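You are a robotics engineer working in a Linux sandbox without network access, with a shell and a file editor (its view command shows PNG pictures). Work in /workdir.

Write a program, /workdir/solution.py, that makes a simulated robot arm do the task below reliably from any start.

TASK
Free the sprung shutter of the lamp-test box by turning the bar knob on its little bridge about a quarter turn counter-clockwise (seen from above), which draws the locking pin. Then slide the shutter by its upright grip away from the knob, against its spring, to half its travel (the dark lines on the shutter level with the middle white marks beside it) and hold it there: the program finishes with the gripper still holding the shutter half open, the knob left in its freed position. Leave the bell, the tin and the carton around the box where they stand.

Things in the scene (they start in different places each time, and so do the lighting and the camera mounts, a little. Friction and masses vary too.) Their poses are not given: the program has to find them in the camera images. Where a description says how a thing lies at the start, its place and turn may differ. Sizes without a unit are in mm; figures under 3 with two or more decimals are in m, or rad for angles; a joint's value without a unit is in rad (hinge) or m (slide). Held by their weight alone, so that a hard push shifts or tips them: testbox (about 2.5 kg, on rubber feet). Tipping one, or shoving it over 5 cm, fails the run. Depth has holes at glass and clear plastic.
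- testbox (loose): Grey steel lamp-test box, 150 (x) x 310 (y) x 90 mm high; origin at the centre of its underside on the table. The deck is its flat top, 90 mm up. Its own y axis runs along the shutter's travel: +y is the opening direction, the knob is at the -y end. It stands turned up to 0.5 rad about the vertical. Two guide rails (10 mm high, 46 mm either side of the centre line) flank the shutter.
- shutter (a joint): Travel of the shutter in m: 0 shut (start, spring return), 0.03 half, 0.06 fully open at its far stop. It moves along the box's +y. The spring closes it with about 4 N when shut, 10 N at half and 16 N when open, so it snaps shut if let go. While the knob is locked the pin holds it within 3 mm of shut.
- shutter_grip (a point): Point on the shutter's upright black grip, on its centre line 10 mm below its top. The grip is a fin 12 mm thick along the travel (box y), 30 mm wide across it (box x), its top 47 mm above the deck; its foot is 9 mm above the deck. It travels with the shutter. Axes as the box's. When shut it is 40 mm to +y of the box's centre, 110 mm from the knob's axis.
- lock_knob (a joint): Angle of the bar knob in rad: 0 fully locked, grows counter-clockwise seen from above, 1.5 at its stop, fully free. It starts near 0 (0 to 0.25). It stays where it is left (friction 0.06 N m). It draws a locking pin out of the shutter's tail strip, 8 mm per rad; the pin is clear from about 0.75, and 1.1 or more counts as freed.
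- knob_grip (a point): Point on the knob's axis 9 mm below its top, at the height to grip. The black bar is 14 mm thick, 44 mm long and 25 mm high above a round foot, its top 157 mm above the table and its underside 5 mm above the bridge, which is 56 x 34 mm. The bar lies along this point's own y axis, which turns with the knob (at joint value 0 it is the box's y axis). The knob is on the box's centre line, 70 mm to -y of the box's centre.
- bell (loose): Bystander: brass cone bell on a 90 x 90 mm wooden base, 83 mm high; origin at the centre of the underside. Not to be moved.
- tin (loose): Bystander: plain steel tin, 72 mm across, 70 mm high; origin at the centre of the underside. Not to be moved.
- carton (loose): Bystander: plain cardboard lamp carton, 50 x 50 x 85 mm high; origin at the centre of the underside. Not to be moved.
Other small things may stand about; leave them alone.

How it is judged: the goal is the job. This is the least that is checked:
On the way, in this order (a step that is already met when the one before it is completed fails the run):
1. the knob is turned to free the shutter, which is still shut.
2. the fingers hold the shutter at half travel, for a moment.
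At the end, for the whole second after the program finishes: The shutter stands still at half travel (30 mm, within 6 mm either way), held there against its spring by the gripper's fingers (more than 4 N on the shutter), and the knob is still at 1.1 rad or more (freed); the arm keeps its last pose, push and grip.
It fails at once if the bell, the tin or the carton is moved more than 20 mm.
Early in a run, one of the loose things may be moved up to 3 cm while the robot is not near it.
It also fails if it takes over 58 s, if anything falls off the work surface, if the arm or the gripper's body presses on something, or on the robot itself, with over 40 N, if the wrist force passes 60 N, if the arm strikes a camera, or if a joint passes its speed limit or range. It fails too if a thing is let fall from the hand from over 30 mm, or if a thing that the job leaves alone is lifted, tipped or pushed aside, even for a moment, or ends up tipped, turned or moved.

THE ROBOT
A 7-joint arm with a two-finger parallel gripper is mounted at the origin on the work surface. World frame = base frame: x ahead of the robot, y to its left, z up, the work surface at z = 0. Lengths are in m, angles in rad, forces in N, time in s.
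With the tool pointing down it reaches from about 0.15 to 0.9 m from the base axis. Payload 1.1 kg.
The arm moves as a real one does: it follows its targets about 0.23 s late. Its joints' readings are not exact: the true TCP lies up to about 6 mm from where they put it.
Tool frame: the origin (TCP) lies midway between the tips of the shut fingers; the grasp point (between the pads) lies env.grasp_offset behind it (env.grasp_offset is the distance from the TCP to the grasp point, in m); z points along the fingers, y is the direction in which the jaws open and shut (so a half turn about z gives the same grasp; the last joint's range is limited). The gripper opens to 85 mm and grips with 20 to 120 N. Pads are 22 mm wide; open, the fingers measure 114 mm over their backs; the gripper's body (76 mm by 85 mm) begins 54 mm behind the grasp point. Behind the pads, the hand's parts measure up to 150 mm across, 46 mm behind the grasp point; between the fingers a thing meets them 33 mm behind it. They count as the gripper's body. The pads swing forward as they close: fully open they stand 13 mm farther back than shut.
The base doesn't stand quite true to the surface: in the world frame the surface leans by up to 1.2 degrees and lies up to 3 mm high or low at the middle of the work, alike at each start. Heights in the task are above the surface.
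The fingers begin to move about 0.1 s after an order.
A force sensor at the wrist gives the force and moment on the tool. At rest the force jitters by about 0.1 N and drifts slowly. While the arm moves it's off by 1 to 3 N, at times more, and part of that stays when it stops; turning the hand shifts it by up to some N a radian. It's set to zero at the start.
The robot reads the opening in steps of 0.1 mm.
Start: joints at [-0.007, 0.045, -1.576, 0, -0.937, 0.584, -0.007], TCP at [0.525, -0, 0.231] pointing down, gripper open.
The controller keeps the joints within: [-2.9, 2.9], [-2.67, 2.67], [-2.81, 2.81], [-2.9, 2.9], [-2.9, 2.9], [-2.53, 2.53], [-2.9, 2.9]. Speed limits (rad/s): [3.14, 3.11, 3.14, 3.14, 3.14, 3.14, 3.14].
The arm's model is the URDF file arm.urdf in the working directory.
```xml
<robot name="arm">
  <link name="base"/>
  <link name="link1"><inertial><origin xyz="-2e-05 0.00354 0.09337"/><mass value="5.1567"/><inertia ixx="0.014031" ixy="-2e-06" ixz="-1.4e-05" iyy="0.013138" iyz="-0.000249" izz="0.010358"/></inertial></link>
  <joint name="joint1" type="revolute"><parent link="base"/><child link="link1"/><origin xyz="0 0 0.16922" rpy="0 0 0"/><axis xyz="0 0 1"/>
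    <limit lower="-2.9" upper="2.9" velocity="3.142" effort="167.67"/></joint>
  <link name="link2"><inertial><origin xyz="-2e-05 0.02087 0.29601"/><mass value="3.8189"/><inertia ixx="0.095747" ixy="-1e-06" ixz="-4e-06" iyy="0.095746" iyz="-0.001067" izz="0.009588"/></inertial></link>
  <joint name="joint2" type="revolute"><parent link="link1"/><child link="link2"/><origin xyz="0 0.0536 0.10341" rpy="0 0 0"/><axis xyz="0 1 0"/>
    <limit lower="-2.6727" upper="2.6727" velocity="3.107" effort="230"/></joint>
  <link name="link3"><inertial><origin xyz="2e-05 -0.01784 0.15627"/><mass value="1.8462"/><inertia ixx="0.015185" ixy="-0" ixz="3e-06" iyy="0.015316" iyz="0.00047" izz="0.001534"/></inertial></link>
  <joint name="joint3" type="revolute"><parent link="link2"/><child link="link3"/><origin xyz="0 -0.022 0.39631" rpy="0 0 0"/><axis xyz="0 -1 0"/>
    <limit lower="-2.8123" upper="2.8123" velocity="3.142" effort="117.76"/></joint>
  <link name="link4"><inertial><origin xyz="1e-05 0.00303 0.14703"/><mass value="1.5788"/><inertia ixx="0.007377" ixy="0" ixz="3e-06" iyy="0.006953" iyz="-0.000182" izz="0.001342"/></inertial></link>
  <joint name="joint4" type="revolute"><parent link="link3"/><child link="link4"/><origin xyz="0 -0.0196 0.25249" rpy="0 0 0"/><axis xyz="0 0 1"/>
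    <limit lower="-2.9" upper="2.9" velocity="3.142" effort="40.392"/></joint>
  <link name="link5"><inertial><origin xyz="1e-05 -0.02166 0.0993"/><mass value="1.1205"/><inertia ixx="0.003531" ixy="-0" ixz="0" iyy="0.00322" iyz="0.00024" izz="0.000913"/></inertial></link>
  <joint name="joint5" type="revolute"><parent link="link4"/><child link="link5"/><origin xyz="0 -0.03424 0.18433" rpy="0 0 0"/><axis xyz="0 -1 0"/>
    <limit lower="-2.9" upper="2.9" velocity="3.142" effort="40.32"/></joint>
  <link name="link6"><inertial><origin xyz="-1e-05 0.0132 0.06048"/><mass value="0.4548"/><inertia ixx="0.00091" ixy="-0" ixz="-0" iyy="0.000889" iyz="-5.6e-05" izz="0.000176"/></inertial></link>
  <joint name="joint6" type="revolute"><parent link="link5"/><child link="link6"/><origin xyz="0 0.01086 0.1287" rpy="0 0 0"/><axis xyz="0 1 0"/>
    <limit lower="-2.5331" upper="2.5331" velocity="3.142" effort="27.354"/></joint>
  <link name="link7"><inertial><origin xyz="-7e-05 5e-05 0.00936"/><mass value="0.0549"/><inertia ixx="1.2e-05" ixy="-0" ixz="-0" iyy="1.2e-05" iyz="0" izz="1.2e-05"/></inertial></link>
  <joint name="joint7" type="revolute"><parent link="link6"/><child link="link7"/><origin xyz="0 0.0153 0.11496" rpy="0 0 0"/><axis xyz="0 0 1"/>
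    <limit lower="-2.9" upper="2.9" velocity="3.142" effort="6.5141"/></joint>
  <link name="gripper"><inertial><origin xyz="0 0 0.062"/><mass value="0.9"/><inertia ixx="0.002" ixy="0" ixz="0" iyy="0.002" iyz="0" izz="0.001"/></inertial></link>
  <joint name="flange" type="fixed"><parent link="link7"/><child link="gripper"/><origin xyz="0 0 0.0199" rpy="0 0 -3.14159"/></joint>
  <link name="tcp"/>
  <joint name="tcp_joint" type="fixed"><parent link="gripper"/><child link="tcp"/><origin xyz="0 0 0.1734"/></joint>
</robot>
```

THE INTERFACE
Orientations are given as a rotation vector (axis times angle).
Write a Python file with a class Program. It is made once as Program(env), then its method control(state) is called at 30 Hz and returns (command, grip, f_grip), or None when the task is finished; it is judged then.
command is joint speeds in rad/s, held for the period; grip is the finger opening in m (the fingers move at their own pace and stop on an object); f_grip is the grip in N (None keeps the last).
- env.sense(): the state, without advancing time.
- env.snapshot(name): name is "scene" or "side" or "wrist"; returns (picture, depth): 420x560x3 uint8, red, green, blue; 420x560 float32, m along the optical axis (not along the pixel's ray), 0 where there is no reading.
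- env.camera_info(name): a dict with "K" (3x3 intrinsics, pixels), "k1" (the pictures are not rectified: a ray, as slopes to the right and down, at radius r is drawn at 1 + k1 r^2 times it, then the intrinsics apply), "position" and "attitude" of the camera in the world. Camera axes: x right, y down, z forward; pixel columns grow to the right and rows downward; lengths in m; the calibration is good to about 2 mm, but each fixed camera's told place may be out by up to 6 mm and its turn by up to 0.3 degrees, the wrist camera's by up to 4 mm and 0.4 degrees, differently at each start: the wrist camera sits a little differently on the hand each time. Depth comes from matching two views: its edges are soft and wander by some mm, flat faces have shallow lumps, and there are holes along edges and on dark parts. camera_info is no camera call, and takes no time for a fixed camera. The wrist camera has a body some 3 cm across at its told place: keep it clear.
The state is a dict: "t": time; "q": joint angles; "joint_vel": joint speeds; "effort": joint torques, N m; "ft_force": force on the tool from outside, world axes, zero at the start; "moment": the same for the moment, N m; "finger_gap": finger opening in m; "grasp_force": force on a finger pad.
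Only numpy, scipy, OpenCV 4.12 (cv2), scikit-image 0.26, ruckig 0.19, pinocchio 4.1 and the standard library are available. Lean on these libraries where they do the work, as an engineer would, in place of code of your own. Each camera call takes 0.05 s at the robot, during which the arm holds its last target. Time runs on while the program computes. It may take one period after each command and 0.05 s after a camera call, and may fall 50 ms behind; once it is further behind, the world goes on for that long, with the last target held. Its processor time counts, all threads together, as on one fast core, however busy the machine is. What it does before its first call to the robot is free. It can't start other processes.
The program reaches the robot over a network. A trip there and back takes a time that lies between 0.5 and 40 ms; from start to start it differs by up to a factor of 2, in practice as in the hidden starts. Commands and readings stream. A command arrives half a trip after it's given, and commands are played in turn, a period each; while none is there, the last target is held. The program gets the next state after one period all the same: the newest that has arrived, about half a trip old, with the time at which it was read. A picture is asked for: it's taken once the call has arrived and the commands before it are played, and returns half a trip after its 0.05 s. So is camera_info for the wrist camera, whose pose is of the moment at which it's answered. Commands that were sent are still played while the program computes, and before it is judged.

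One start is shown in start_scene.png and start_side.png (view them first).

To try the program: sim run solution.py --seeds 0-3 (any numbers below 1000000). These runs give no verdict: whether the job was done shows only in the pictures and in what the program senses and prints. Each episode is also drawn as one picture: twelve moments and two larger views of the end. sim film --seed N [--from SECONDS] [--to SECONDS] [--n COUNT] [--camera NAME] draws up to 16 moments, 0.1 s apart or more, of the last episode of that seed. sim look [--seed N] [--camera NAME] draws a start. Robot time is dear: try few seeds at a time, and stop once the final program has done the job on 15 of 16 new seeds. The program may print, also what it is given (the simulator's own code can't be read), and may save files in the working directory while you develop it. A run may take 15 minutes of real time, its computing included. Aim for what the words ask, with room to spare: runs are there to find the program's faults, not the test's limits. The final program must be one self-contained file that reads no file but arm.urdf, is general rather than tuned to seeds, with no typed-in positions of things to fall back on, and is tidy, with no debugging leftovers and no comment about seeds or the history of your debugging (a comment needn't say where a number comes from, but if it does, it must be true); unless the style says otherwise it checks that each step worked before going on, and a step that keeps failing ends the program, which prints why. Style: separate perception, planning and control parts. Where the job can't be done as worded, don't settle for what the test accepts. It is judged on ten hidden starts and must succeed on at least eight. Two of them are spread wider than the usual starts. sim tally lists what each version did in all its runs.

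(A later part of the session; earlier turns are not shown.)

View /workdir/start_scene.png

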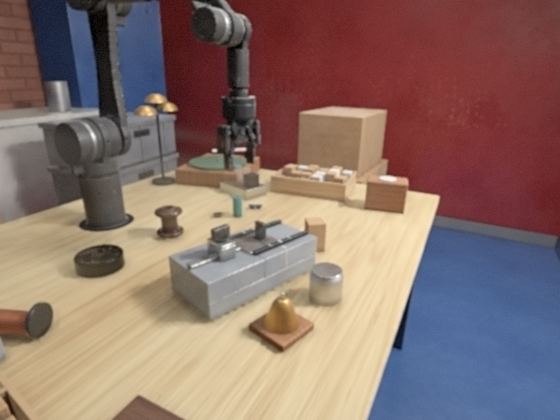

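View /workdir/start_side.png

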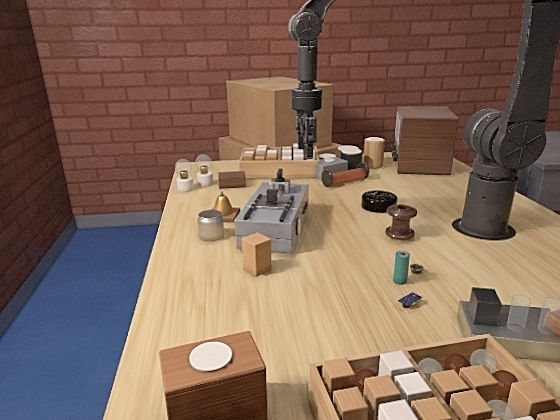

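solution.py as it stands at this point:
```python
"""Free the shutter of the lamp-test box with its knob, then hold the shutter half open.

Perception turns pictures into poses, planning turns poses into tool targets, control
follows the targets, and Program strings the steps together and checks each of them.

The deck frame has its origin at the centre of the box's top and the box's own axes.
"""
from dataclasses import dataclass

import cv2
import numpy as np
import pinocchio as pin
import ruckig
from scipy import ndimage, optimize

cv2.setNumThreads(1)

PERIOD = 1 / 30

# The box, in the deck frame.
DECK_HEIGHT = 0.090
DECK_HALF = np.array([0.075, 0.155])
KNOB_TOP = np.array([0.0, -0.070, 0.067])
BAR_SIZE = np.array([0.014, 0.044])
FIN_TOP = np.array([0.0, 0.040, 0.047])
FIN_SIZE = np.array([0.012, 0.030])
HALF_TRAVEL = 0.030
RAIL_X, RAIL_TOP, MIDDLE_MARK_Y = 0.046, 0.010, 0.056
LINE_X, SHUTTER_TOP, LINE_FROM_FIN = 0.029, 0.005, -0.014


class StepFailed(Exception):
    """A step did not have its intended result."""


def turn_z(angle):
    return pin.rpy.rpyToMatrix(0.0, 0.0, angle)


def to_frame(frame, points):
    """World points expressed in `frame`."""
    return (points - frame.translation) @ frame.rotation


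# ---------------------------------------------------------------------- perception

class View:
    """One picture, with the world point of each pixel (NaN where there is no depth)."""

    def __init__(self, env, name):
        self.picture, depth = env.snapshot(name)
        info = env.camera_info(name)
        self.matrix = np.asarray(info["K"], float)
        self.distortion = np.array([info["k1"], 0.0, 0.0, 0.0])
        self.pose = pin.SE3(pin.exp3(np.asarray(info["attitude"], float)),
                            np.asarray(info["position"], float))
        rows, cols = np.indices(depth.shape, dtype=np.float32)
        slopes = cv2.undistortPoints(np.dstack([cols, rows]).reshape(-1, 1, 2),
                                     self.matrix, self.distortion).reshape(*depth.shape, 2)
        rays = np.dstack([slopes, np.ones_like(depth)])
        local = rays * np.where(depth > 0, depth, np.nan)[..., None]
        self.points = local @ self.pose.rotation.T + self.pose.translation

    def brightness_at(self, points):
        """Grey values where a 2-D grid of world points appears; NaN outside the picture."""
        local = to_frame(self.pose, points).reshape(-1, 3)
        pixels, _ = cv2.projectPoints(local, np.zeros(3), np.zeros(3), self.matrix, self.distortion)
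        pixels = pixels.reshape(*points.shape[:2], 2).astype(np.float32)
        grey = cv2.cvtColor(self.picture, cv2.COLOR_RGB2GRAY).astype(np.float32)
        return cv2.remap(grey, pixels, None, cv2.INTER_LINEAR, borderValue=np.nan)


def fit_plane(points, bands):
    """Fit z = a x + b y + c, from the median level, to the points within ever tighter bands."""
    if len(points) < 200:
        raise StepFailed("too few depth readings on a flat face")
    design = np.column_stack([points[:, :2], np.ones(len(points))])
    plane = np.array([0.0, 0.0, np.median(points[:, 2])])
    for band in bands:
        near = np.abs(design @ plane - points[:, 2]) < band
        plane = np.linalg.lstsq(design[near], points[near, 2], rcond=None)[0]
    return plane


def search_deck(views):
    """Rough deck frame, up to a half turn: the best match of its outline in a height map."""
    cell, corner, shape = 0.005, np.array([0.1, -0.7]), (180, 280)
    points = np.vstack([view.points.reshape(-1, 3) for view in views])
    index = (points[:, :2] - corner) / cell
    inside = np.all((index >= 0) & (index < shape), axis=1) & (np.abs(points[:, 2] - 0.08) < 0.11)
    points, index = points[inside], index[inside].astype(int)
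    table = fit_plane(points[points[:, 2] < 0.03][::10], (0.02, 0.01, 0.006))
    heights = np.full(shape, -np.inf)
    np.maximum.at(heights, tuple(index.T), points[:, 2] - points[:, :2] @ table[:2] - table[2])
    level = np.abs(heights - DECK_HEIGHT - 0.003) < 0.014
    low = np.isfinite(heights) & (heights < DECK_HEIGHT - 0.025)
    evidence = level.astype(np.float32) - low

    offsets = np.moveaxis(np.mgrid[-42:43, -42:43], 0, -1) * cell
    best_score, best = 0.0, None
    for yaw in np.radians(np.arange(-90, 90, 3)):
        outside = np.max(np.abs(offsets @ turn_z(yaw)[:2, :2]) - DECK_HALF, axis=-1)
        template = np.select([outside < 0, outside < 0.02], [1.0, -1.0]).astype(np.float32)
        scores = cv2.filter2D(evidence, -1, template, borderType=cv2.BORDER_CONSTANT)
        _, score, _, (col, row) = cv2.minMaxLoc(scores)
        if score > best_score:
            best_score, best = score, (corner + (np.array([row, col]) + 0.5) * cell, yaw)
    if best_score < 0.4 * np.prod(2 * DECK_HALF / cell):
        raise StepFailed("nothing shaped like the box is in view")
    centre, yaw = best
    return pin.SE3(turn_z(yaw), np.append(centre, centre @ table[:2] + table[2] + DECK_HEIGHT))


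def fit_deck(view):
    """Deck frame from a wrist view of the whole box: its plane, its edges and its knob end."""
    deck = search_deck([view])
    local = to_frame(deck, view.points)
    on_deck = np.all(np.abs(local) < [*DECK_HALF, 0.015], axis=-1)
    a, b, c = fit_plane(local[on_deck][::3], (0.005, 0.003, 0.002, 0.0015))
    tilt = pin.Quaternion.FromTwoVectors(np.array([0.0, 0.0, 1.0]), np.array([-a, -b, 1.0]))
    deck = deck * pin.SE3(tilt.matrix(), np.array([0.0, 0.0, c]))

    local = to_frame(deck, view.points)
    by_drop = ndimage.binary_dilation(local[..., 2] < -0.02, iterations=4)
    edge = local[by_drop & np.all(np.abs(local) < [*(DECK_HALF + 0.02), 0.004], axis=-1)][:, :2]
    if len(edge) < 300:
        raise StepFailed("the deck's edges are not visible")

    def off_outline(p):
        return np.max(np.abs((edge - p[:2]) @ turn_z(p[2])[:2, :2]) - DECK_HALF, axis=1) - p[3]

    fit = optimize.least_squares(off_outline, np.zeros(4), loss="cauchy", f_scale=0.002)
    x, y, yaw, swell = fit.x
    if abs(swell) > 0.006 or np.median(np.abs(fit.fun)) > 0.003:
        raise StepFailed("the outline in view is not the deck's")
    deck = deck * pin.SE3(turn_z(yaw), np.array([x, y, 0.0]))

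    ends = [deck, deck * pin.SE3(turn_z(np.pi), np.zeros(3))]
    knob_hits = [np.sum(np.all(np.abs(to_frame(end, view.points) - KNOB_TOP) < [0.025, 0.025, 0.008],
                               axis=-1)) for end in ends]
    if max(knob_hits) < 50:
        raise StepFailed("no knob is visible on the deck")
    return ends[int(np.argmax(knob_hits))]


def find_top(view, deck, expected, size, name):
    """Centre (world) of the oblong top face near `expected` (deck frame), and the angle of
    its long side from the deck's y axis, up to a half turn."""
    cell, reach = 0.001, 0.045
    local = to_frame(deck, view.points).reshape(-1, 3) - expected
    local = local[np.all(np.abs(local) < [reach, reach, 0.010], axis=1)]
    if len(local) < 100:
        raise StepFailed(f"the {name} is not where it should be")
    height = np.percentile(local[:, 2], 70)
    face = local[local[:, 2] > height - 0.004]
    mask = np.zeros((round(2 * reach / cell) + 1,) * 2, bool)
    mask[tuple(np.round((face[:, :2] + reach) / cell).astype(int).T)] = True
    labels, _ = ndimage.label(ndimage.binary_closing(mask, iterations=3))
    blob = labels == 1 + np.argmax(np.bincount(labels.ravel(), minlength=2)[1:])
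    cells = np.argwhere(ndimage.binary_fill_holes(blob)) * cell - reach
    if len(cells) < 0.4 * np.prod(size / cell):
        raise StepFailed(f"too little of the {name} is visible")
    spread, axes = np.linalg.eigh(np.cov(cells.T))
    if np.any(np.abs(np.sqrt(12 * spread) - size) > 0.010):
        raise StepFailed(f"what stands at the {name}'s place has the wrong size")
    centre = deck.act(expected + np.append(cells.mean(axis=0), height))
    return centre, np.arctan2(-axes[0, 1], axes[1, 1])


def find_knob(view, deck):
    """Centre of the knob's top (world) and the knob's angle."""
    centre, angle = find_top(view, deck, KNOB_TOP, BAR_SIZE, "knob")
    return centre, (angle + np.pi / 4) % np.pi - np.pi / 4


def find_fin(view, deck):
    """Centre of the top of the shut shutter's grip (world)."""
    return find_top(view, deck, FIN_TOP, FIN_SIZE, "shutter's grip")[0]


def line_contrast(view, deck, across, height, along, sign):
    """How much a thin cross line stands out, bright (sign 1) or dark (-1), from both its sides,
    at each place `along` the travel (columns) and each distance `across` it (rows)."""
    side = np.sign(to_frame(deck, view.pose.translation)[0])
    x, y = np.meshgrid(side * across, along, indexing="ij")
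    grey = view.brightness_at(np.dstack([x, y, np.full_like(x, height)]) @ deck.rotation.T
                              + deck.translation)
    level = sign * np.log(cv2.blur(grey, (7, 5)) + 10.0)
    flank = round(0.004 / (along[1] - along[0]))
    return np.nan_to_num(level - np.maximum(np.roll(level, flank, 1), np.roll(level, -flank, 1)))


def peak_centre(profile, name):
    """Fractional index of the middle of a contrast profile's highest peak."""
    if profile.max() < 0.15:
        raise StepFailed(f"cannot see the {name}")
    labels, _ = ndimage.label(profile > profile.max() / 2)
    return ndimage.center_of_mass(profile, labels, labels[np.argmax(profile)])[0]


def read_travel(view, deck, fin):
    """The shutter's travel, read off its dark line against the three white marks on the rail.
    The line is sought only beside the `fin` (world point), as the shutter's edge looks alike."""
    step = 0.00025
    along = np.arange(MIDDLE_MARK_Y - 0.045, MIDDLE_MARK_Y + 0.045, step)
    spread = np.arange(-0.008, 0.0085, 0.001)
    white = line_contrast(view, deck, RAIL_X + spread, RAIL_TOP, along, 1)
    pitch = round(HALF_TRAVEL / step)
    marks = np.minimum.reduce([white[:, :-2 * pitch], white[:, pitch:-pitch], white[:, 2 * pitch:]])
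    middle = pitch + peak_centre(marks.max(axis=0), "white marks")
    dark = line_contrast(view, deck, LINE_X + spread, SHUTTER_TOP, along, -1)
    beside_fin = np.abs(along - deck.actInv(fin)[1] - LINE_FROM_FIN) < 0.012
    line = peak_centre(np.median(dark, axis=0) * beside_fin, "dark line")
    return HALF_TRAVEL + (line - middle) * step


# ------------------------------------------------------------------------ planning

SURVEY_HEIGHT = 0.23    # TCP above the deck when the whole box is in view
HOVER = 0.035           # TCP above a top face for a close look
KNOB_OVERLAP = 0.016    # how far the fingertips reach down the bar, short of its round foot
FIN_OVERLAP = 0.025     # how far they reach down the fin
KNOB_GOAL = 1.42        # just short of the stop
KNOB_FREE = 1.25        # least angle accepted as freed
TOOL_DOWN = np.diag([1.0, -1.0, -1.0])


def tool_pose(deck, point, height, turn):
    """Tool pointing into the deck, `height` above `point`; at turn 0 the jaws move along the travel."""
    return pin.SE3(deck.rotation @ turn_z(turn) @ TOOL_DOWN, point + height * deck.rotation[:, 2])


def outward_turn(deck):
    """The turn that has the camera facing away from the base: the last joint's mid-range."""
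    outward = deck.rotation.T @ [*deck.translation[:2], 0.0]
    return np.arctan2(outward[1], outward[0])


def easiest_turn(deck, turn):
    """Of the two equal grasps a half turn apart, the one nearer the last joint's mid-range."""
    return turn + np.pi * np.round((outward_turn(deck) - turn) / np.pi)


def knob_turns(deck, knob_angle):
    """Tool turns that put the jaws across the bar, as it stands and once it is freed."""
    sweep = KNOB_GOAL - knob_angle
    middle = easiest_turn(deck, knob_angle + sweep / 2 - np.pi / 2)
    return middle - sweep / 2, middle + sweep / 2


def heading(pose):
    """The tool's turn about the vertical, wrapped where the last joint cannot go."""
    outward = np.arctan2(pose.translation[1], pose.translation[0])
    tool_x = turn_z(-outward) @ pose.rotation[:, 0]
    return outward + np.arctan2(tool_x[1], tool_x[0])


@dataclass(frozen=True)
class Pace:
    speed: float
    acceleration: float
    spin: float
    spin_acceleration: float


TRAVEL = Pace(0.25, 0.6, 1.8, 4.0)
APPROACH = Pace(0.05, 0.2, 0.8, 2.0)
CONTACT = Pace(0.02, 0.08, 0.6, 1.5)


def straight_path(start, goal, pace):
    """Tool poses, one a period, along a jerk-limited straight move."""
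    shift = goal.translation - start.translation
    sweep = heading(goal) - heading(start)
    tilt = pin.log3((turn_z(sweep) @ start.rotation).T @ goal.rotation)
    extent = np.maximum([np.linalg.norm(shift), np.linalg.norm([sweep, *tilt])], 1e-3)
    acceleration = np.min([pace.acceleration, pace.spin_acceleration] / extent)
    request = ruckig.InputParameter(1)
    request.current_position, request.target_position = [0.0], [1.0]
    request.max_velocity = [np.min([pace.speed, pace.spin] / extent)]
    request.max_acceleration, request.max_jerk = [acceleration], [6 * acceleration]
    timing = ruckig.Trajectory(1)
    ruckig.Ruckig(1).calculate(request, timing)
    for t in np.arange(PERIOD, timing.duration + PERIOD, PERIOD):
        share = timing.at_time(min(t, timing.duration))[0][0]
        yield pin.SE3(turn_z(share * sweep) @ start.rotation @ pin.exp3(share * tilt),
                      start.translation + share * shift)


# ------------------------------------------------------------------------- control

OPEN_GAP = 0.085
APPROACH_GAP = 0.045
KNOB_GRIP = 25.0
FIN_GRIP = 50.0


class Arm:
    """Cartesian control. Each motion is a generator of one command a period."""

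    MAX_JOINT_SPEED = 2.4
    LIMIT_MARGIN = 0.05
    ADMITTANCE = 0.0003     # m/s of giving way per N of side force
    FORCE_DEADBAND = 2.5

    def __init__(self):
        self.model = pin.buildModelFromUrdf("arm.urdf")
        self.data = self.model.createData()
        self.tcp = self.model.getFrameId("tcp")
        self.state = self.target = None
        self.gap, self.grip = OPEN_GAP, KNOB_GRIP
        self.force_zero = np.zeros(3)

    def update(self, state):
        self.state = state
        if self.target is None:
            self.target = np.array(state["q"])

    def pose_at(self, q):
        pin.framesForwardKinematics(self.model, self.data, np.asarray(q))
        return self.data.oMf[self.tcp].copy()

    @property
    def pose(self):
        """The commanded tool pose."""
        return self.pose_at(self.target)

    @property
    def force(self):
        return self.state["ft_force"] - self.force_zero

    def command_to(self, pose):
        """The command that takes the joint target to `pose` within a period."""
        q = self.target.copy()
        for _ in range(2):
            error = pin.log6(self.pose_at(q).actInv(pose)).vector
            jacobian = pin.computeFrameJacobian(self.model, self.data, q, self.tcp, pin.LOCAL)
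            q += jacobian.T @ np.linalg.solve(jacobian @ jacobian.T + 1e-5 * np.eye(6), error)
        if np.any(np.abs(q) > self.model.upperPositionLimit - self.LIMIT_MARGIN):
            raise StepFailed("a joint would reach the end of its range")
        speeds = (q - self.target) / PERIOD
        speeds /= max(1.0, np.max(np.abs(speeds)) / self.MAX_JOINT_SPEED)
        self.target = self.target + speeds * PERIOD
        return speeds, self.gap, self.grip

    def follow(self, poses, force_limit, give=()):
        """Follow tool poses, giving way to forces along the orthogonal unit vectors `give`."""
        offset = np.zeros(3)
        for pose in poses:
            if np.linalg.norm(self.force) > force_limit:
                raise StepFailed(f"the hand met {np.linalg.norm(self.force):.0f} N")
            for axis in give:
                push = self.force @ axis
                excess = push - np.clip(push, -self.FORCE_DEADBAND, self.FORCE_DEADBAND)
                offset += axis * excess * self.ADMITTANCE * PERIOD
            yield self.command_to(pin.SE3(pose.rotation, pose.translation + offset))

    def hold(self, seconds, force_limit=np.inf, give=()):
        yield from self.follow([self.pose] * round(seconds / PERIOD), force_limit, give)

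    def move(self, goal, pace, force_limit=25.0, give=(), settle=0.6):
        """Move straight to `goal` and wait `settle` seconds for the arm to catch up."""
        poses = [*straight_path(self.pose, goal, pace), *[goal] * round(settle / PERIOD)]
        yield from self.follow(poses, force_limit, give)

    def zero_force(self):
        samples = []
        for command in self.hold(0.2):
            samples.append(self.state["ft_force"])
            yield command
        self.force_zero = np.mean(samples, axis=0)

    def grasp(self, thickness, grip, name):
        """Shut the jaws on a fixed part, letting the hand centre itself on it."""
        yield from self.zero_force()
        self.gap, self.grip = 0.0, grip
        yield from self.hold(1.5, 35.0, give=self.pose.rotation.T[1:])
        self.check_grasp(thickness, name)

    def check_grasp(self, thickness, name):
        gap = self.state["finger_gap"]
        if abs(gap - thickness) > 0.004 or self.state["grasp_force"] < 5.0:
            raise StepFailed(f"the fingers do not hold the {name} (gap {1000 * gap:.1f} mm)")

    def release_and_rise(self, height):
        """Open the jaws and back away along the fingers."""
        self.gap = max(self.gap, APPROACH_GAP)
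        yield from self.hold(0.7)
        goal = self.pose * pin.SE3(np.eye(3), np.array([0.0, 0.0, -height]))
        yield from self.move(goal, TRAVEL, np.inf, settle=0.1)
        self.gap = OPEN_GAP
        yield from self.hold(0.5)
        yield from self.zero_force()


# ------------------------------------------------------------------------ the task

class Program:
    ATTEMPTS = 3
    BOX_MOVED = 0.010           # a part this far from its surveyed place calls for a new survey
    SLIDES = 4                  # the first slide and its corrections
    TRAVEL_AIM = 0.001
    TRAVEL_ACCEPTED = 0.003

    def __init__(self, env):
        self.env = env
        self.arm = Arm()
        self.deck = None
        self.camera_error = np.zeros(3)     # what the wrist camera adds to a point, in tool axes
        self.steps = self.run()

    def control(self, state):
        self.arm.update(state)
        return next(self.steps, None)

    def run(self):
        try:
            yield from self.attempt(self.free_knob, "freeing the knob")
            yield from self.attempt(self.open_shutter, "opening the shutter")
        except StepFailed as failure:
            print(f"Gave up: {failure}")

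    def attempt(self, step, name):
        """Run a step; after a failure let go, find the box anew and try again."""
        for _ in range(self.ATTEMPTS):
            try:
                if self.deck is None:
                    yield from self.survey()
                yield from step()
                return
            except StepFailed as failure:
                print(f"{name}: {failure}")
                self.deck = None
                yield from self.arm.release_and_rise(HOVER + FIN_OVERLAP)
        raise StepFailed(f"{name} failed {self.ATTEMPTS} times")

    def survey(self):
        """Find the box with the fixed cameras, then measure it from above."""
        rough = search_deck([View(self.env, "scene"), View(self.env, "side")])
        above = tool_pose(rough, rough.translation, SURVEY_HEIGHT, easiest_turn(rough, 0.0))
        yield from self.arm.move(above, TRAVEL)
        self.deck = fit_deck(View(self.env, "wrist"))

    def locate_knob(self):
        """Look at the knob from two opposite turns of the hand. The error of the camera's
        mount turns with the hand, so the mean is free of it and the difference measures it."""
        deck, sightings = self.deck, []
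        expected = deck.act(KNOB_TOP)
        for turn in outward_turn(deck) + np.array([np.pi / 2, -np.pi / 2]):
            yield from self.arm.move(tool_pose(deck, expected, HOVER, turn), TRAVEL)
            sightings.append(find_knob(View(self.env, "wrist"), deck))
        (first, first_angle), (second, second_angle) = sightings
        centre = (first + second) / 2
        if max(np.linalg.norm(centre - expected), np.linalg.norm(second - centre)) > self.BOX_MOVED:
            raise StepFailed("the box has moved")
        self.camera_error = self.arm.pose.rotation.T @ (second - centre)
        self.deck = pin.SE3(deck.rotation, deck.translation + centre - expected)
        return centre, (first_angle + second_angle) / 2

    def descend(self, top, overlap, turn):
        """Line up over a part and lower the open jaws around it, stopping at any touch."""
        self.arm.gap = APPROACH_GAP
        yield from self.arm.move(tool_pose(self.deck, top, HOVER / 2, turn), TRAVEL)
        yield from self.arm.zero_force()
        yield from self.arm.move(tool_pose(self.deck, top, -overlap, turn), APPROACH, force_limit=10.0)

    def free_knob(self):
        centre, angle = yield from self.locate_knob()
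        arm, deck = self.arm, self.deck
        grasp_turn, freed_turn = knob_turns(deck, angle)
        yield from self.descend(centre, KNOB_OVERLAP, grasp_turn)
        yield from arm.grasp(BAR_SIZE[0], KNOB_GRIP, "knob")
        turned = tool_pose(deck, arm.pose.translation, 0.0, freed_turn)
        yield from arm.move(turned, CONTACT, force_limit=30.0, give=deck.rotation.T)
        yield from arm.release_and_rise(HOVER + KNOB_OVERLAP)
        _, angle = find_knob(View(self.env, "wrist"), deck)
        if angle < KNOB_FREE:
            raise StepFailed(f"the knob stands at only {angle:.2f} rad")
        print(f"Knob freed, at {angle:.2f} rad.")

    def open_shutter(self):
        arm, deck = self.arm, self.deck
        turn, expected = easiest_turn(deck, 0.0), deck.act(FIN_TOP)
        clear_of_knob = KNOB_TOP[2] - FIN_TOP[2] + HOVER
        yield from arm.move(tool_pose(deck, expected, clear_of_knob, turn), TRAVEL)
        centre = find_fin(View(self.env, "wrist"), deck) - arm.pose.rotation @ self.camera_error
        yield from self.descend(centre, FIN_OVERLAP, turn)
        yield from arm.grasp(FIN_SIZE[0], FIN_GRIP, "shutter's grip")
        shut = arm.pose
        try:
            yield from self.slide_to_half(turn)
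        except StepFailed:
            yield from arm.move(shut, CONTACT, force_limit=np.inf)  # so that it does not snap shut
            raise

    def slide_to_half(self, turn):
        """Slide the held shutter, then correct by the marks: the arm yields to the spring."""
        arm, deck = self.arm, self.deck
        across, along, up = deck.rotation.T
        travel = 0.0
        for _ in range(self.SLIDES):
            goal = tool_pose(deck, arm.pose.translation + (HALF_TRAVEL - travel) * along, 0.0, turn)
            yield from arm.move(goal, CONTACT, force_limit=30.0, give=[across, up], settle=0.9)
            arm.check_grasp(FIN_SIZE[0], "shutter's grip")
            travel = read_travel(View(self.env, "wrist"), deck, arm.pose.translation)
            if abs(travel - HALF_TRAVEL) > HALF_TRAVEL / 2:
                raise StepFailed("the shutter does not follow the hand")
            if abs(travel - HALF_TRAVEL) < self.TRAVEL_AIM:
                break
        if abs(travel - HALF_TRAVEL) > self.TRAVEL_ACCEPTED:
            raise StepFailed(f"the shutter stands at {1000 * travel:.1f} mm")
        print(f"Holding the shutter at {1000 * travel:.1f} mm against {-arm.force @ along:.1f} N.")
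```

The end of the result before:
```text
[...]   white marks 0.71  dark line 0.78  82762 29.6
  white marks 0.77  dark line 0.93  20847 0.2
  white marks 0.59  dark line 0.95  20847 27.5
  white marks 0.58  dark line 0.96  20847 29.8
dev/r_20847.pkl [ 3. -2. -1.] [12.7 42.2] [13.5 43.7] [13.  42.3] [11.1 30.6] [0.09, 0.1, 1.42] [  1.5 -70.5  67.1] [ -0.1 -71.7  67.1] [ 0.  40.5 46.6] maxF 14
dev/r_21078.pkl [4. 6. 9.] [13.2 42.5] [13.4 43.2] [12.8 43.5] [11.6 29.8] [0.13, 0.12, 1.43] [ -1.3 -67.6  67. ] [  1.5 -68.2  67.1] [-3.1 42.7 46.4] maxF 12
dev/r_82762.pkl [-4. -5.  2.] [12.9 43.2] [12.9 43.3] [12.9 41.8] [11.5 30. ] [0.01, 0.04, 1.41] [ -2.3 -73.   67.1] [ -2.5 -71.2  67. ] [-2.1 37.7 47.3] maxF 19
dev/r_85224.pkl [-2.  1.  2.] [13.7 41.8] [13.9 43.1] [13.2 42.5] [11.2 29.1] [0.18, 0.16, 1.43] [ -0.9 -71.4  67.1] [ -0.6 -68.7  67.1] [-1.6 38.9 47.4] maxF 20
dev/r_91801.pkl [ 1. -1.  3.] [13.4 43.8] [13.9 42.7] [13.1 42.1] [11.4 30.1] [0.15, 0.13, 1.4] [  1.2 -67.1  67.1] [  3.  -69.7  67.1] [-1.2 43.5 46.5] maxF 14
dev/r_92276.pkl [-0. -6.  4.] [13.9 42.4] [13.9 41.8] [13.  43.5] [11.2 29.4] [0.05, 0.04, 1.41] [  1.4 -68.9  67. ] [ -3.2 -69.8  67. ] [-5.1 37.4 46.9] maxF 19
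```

```bash
cd /workdir; python3 - <<'E'
s=open('solution.py').read()
s=s.replace('''        self.arm.update(state)
''','''        if state["t"] > self.DEADLINE:
            print("Gave up: out of time.")
            return None
        self.arm.update(state)
''')
s=s.replace('''    ATTEMPTS = 3
''','''    ATTEMPTS = 3
    DEADLINE = 56.5
''')
s=s.replace('''    def free_knob(self):
''','''    def free_knob(self):
        """Turn the knob, let go, and check by eye that it stays freed."""
''').replace('''    def open_shutter(self):
''','''    def open_shutter(self):
        """Grip the fin and bring the shutter to half travel, where it stays held."""
''')
open('solution.py','w').write(s)
E
sed -n '/^# -* the task/,$p' solution.py; sim run solution.py --seeds 100-107
```

```text
# ------------------------------------------------------------------------ the task

class Program:
    ATTEMPTS = 3
    DEADLINE = 56.5
    BOX_MOVED = 0.010           # a part this far from its surveyed place calls for a new survey
    SLIDES = 4                  # the first slide and its corrections
    TRAVEL_AIM = 0.001
    TRAVEL_ACCEPTED = 0.003

    def __init__(self, env):
        self.env = env
        self.arm = Arm()
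        self.deck = None
        self.camera_error = np.zeros(3)     # what the wrist camera adds to a point, in tool axes
        self.steps = self.run()

    def control(self, state):
        if state["t"] > self.DEADLINE:
            print("Gave up: out of time.")
            return None
        self.arm.update(state)
        return next(self.steps, None)

    def run(self):
        try:
            yield from self.attempt(self.free_knob, "freeing the knob")
            yield from self.attempt(self.open_shutter, "opening the shutter")
        except StepFailed as failure:
            print(f"Gave up: {failure}")

    def attempt(self, step, name):
        """Run a step; after a failure let go, find the box anew and try again."""
        for _ in range(self.ATTEMPTS):
            try:
                if self.deck is None:
                    yield from self.survey()
                yield from step()
                return
            except StepFailed as failure:
                print(f"{name}: {failure}")
                self.deck = None
                yield from self.arm.release_and_rise(HOVER + FIN_OVERLAP)
        raise StepFailed(f"{name} failed {self.ATTEMPTS} times")

    def survey(self):
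        """Find the box with the fixed cameras, then measure it from above."""
        rough = search_deck([View(self.env, "scene"), View(self.env, "side")])
        above = tool_pose(rough, rough.translation, SURVEY_HEIGHT, easiest_turn(rough, 0.0))
        yield from self.arm.move(above, TRAVEL)
        self.deck = fit_deck(View(self.env, "wrist"))

    def locate_knob(self):
        """Look at the knob from two opposite turns of the hand. The error of the camera's
        mount turns with the hand, so the mean is free of it and the difference measures it."""
        deck, sightings = self.deck, []
        expected = deck.act(KNOB_TOP)
        for turn in outward_turn(deck) + np.array([np.pi / 2, -np.pi / 2]):
            yield from self.arm.move(tool_pose(deck, expected, HOVER, turn), TRAVEL)
            sightings.append(find_knob(View(self.env, "wrist"), deck))
        (first, first_angle), (second, second_angle) = sightings
        centre = (first + second) / 2
        if max(np.linalg.norm(centre - expected), np.linalg.norm(second - centre)) > self.BOX_MOVED:
            raise StepFailed("the box has moved")
        self.camera_error = self.arm.pose.rotation.T @ (second - centre)
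        self.deck = pin.SE3(deck.rotation, deck.translation + centre - expected)
        return centre, (first_angle + second_angle) / 2

    def descend(self, top, overlap, turn):
        """Line up over a part and lower the open jaws around it, stopping at any touch."""
        self.arm.gap = APPROACH_GAP
        yield from self.arm.move(tool_pose(self.deck, top, HOVER / 2, turn), TRAVEL)
        yield from self.arm.zero_force()
        yield from self.arm.move(tool_pose(self.deck, top, -overlap, turn), APPROACH, force_limit=10.0)

    def free_knob(self):
        """Turn the knob, let go, and check by eye that it stays freed."""
        centre, angle = yield from self.locate_knob()
        arm, deck = self.arm, self.deck
        grasp_turn, freed_turn = knob_turns(deck, angle)
        yield from self.descend(centre, KNOB_OVERLAP, grasp_turn)
        yield from arm.grasp(BAR_SIZE[0], KNOB_GRIP, "knob")
        turned = tool_pose(deck, arm.pose.translation, 0.0, freed_turn)
        yield from arm.move(turned, CONTACT, force_limit=30.0, give=deck.rotation.T)
        yield from arm.release_and_rise(HOVER + KNOB_OVERLAP)
        _, angle = find_knob(View(self.env, "wrist"), deck)
        if angle < KNOB_FREE:
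            raise StepFailed(f"the knob stands at only {angle:.2f} rad")
        print(f"Knob freed, at {angle:.2f} rad.")

    def open_shutter(self):
        """Grip the fin and bring the shutter to half travel, where it stays held."""
        arm, deck = self.arm, self.deck
        turn, expected = easiest_turn(deck, 0.0), deck.act(FIN_TOP)
        clear_of_knob = KNOB_TOP[2] - FIN_TOP[2] + HOVER
        yield from arm.move(tool_pose(deck, expected, clear_of_knob, turn), TRAVEL)
        centre = find_fin(View(self.env, "wrist"), deck) - arm.pose.rotation @ self.camera_error
        yield from self.descend(centre, FIN_OVERLAP, turn)
        yield from arm.grasp(FIN_SIZE[0], FIN_GRIP, "shutter's grip")
        shut = arm.pose
        try:
            yield from self.slide_to_half(turn)
        except StepFailed:
            yield from arm.move(shut, CONTACT, force_limit=np.inf)  # so that it does not snap shut
            raise

    def slide_to_half(self, turn):
        """Slide the held shutter, then correct by the marks: the arm yields to the spring."""
        arm, deck = self.arm, self.deck
        across, along, up = deck.rotation.T
        travel = 0.0
        for _ in range(self.SLIDES):
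            goal = tool_pose(deck, arm.pose.translation + (HALF_TRAVEL - travel) * along, 0.0, turn)
            yield from arm.move(goal, CONTACT, force_limit=30.0, give=[across, up], settle=0.9)
            arm.check_grasp(FIN_SIZE[0], "shutter's grip")
            travel = read_travel(View(self.env, "wrist"), deck, arm.pose.translation)
            if abs(travel - HALF_TRAVEL) > HALF_TRAVEL / 2:
                raise StepFailed("the shutter does not follow the hand")
            if abs(travel - HALF_TRAVEL) < self.TRAVEL_AIM:
                break
        if abs(travel - HALF_TRAVEL) > self.TRAVEL_ACCEPTED:
            raise StepFailed(f"the shutter stands at {1000 * travel:.1f} mm")
        print(f"Holding the shutter at {1000 * travel:.1f} mm against {-arm.force @ along:.1f} N.")
seed 100: ran (30.63 s, 0.49 s of it while the program computed)
  peaks (forces smoothed over 0.04 s; joint_speed as a share of its limit): {'wrist_N': 19.16, 'joint_speed': 0.58}
  printed:
    Knob freed, at 1.42 rad.
    Holding the shutter at 29.9 mm against 11.1 N.
seed 101: ran (30.53 s, 0.47 s of it while the program computed)
  peaks (forces smoothed over 0.04 s; joint_speed as a share of its limit): {'wrist_N': 12.73, 'joint_speed': 0.58}
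  printed:
    Knob freed, at 1.42 rad.
    Holding the shutter at 29.9 mm against 11.0 N.
seed 102: ran (31.19 s, 0.47 s of it while the program computed)
  peaks (forces smoothed over 0.04 s; joint_speed as a share of its limit): {'wrist_N': 12.3, 'joint_speed': 0.58}
  printed:
    Knob freed, at 1.43 rad.
    Holding the shutter at 29.7 mm against 10.6 N.
seed 103: ran (30.52 s, 0.47 s of it while the program computed)
  peaks (forces smoothed over 0.04 s; joint_speed as a share of its limit): {'wrist_N': 12.2, 'joint_speed': 0.58}
  printed:
    Knob freed, at 1.41 rad.
    Holding the shutter at 29.8 mm against 11.0 N.
seed 104: ran (31.45 s, 0.46 s of it while the program computed)
  peaks (forces smoothed over 0.04 s; joint_speed as a share of its limit): {'wrist_N': 12.39, 'joint_speed': 0.57}
  printed:
    Knob freed, at 1.41 rad.
    Holding the shutter at 29.6 mm against 10.1 N.
seed 105: ran (31.04 s, 0.45 s of it while the program computed)
  peaks (forces smoothed over 0.04 s; joint_speed as a share of its limit): {'wrist_N': 12.92, 'joint_speed': 0.58}
  printed:
    Knob freed, at 1.41 rad.
    Holding the shutter at 29.6 mm against 10.7 N.
seed 106: ran (30.92 s, 0.51 s of it while the program computed)
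  peaks (forces smoothed over 0.04 s; joint_speed as a share of its limit): {'wrist_N': 19.2, 'joint_speed': 0.57}
  printed:
    Knob freed, at 1.42 rad.
    Holding the shutter at 29.7 mm against 10.2 N.
seed 107: ran (30.77 s, 0.48 s of it while the program computed)
  peaks (forces smoothed over 0.04 s; joint_speed as a share of its limit): {'wrist_N': 14.33, 'joint_speed': 0.55}
  printed:
    Knob freed, at 1.43 rad.
    Holding the shutter at 29.9 mm against 11.2 N.
seed 100 drawn, picture: /workdir/pics/film_20_100.png
seed 101 drawn, picture: /workdir/pics/film_20_101.png
seed 102 drawn, picture: /workdir/pics/film_20_102.png
seed 103 drawn, picture: /workdir/pics/film_20_103.png
seed 104 drawn, picture: /workdir/pics/film_20_104.png
seed 105 drawn, picture: /workdir/pics/film_20_105.png
seed 106 drawn, picture: /workdir/pics/film_20_106.png
seed 107 drawn, picture: /workdir/pics/film_20_107.png
8 run
```

```bash
cd /workdir; sim run solution.py --seeds 108-115 | grep -v drawn; python3 - <<'E'
import cv2,glob,numpy as np
fs=[glob.glob(f'pics/film_*_{s}.png')[0] for s in range(100,116)]
I=[cv2.imread(f) for f in fs]
w=[cv2.resize(i[675:,:600],(480,360),interpolation=cv2.INTER_AREA) for i in I]
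cv2.imwrite('dev/ends.png',np.vstack([np.hstack(w[k:k+4]) for k in range(0,16,4)]))
p=[np.hstack([i[:225,:300],i[450:675,900:]])[60:200] for i in I]
p=[cv2.resize(x,None,fx=1.5,fy=1.5) for x in p]
cv2.imwrite('dev/ba.png',np.vstack([np.hstack(p[k:k+2]) for k in range(0,16,2)]))
E
sim tally
```

View /workdir/dev/ends.png

View /workdir/dev/ba.png

```text
seed 108: ran (31.07 s, 0.48 s of it while the program computed)
  peaks (forces smoothed over 0.04 s; joint_speed as a share of its limit): {'wrist_N': 11.89, 'joint_speed': 0.58}
  printed:
    Knob freed, at 1.40 rad.
    Holding the shutter at 29.7 mm against 10.4 N.
seed 109: ran (31.32 s, 0.47 s of it while the program computed)
  peaks (forces smoothed over 0.04 s; joint_speed as a share of its limit): {'wrist_N': 18.67, 'joint_speed': 0.58}
  printed:
    Knob freed, at 1.41 rad.
    Holding the shutter at 29.6 mm against 10.5 N.
seed 110: ran (30.69 s, 0.47 s of it while the program computed)
  peaks (forces smoothed over 0.04 s; joint_speed as a share of its limit): {'wrist_N': 13.44, 'joint_speed': 0.56}
  printed:
    Knob freed, at 1.43 rad.
    Holding the shutter at 29.9 mm against 10.7 N.
seed 111: ran (30.86 s, 0.47 s of it while the program computed)
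  peaks (forces smoothed over 0.04 s; joint_speed as a share of its limit): {'wrist_N': 11.23, 'joint_speed': 0.55}
  printed:
    Knob freed, at 1.42 rad.
    Holding the shutter at 29.9 mm against 10.9 N.
seed 112: ran (33.87 s, 0.48 s of it while the program computed)
  peaks (forces smoothed over 0.04 s; joint_speed as a share of its limit): {'wrist_N': 19.64, 'joint_speed': 0.58}
  printed:
    Knob freed, at 1.44 rad.
    Holding the shutter at 29.5 mm against 10.4 N.
seed 113: ran (30.57 s, 0.49 s of it while the program computed)
  peaks (forces smoothed over 0.04 s; joint_speed as a share of its limit): {'wrist_N': 12.79, 'joint_speed': 0.58}
  printed:
    Knob freed, at 1.43 rad.
    Holding the shutter at 29.9 mm against 10.6 N.
seed 114: ran (30.92 s, 0.5 s of it while the program computed)
  peaks (forces smoothed over 0.04 s; joint_speed as a share of its limit): {'wrist_N': 15.81, 'joint_speed': 0.55}
  printed:
    Knob freed, at 1.42 rad.
    Holding the shutter at 29.7 mm against 10.7 N.
seed 115: ran (30.79 s, 0.51 s of it while the program computed)
  peaks (forces smoothed over 0.04 s; joint_speed as a share of its limit): {'wrist_N': 15.52, 'joint_speed': 0.57}
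  printed:
    Knob freed, at 1.41 rad.
    Holding the shutter at 30.0 mm against 10.5 N.
8 run
version 1, dev/probe.py: 3 runs, on seeds 0-2; peak wrist force 0 N, highest fall 0 mm, largest shift of a thing to be left alone 1 mm
version 2, dev/logged.py: 2 runs, on seeds 0-1; peak wrist force 19 N, highest fall 0 mm, largest shift of a thing to be left alone 1 mm
version 3, dev/logged.py: 6 runs, on seeds 10-15; peak wrist force 19 N, highest fall 0 mm, largest shift of a thing to be left alone 1 mm
version 4, dev/logged.py: 1 runs, on seeds 15; peak wrist force 14 N, highest fall 0 mm, largest shift of a thing to be left alone 1 mm
version 5, solution.py as it stands: 16 runs, on seeds 100-115; peak wrist force 20 N, highest fall 0 mm, largest shift of a thing to be left alone 1 mm
```

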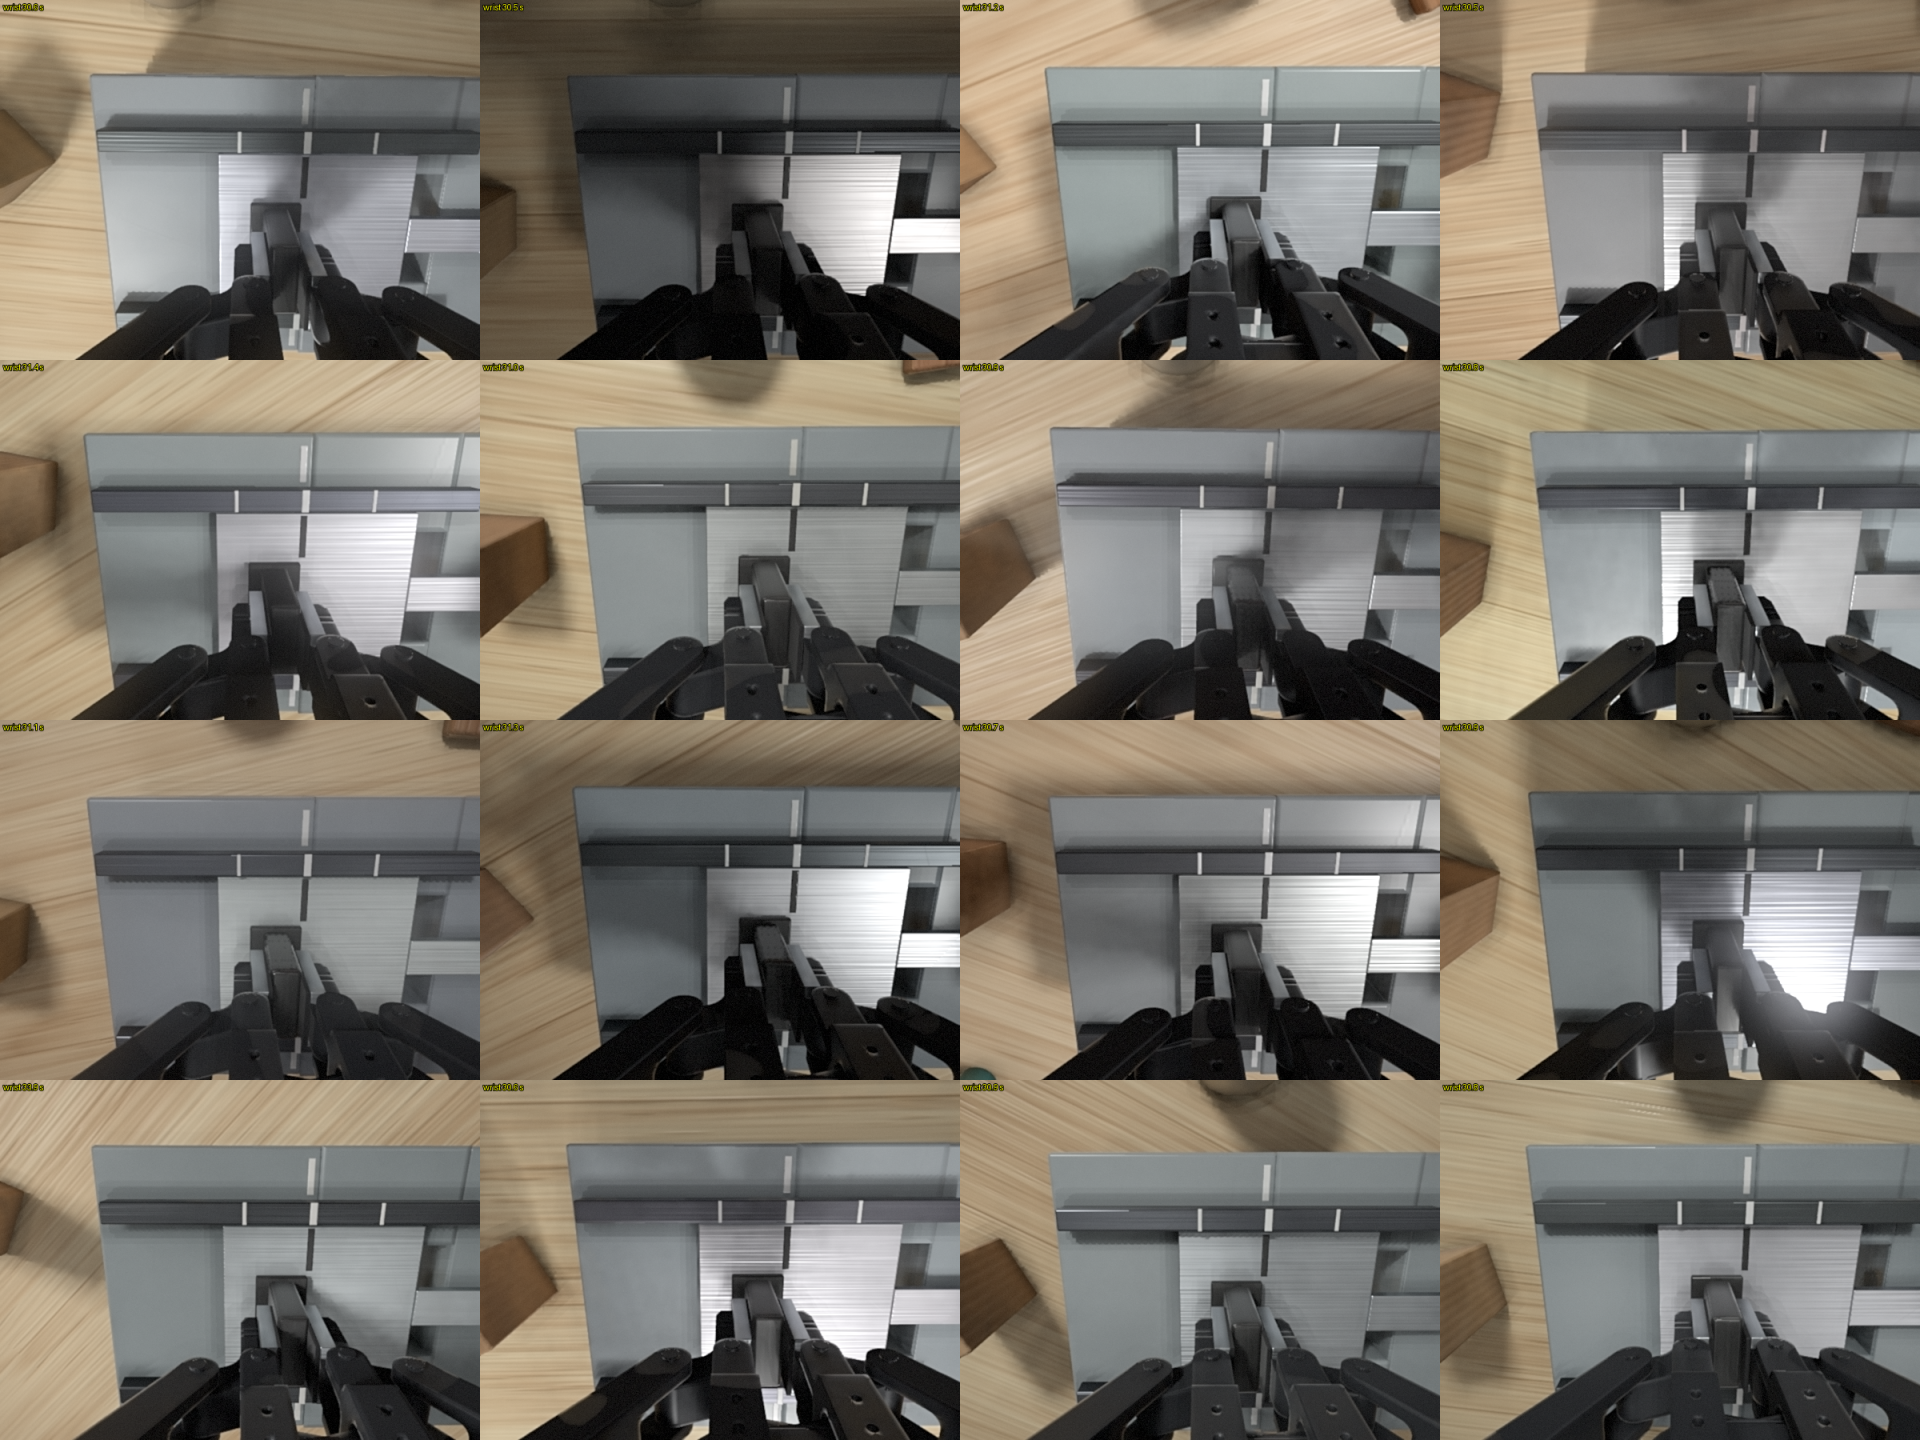

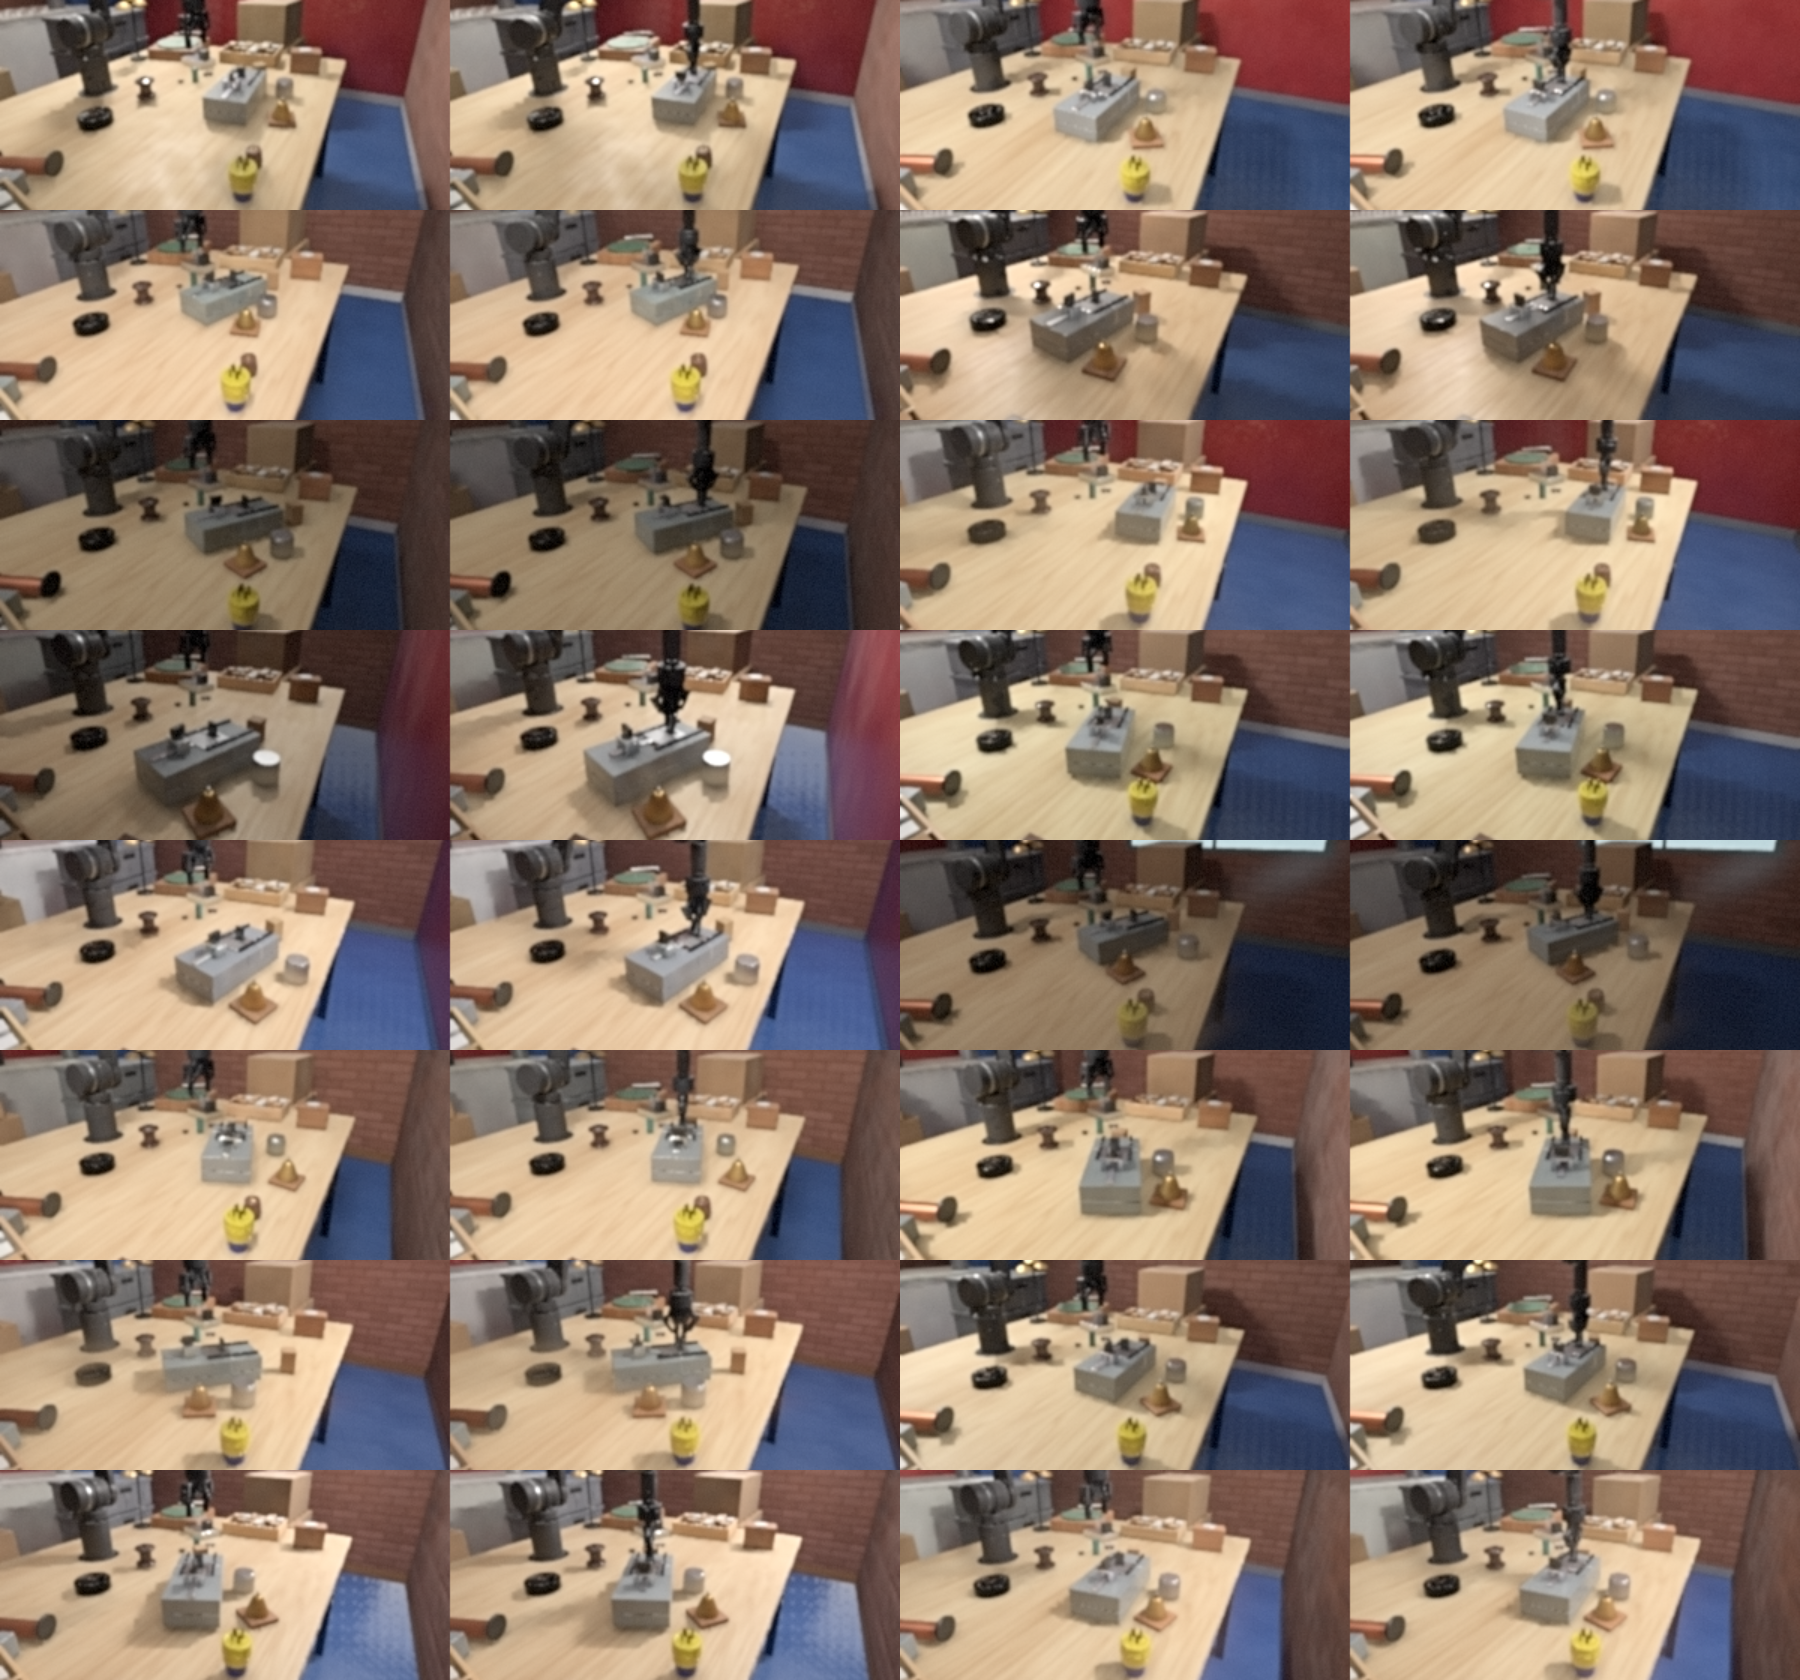

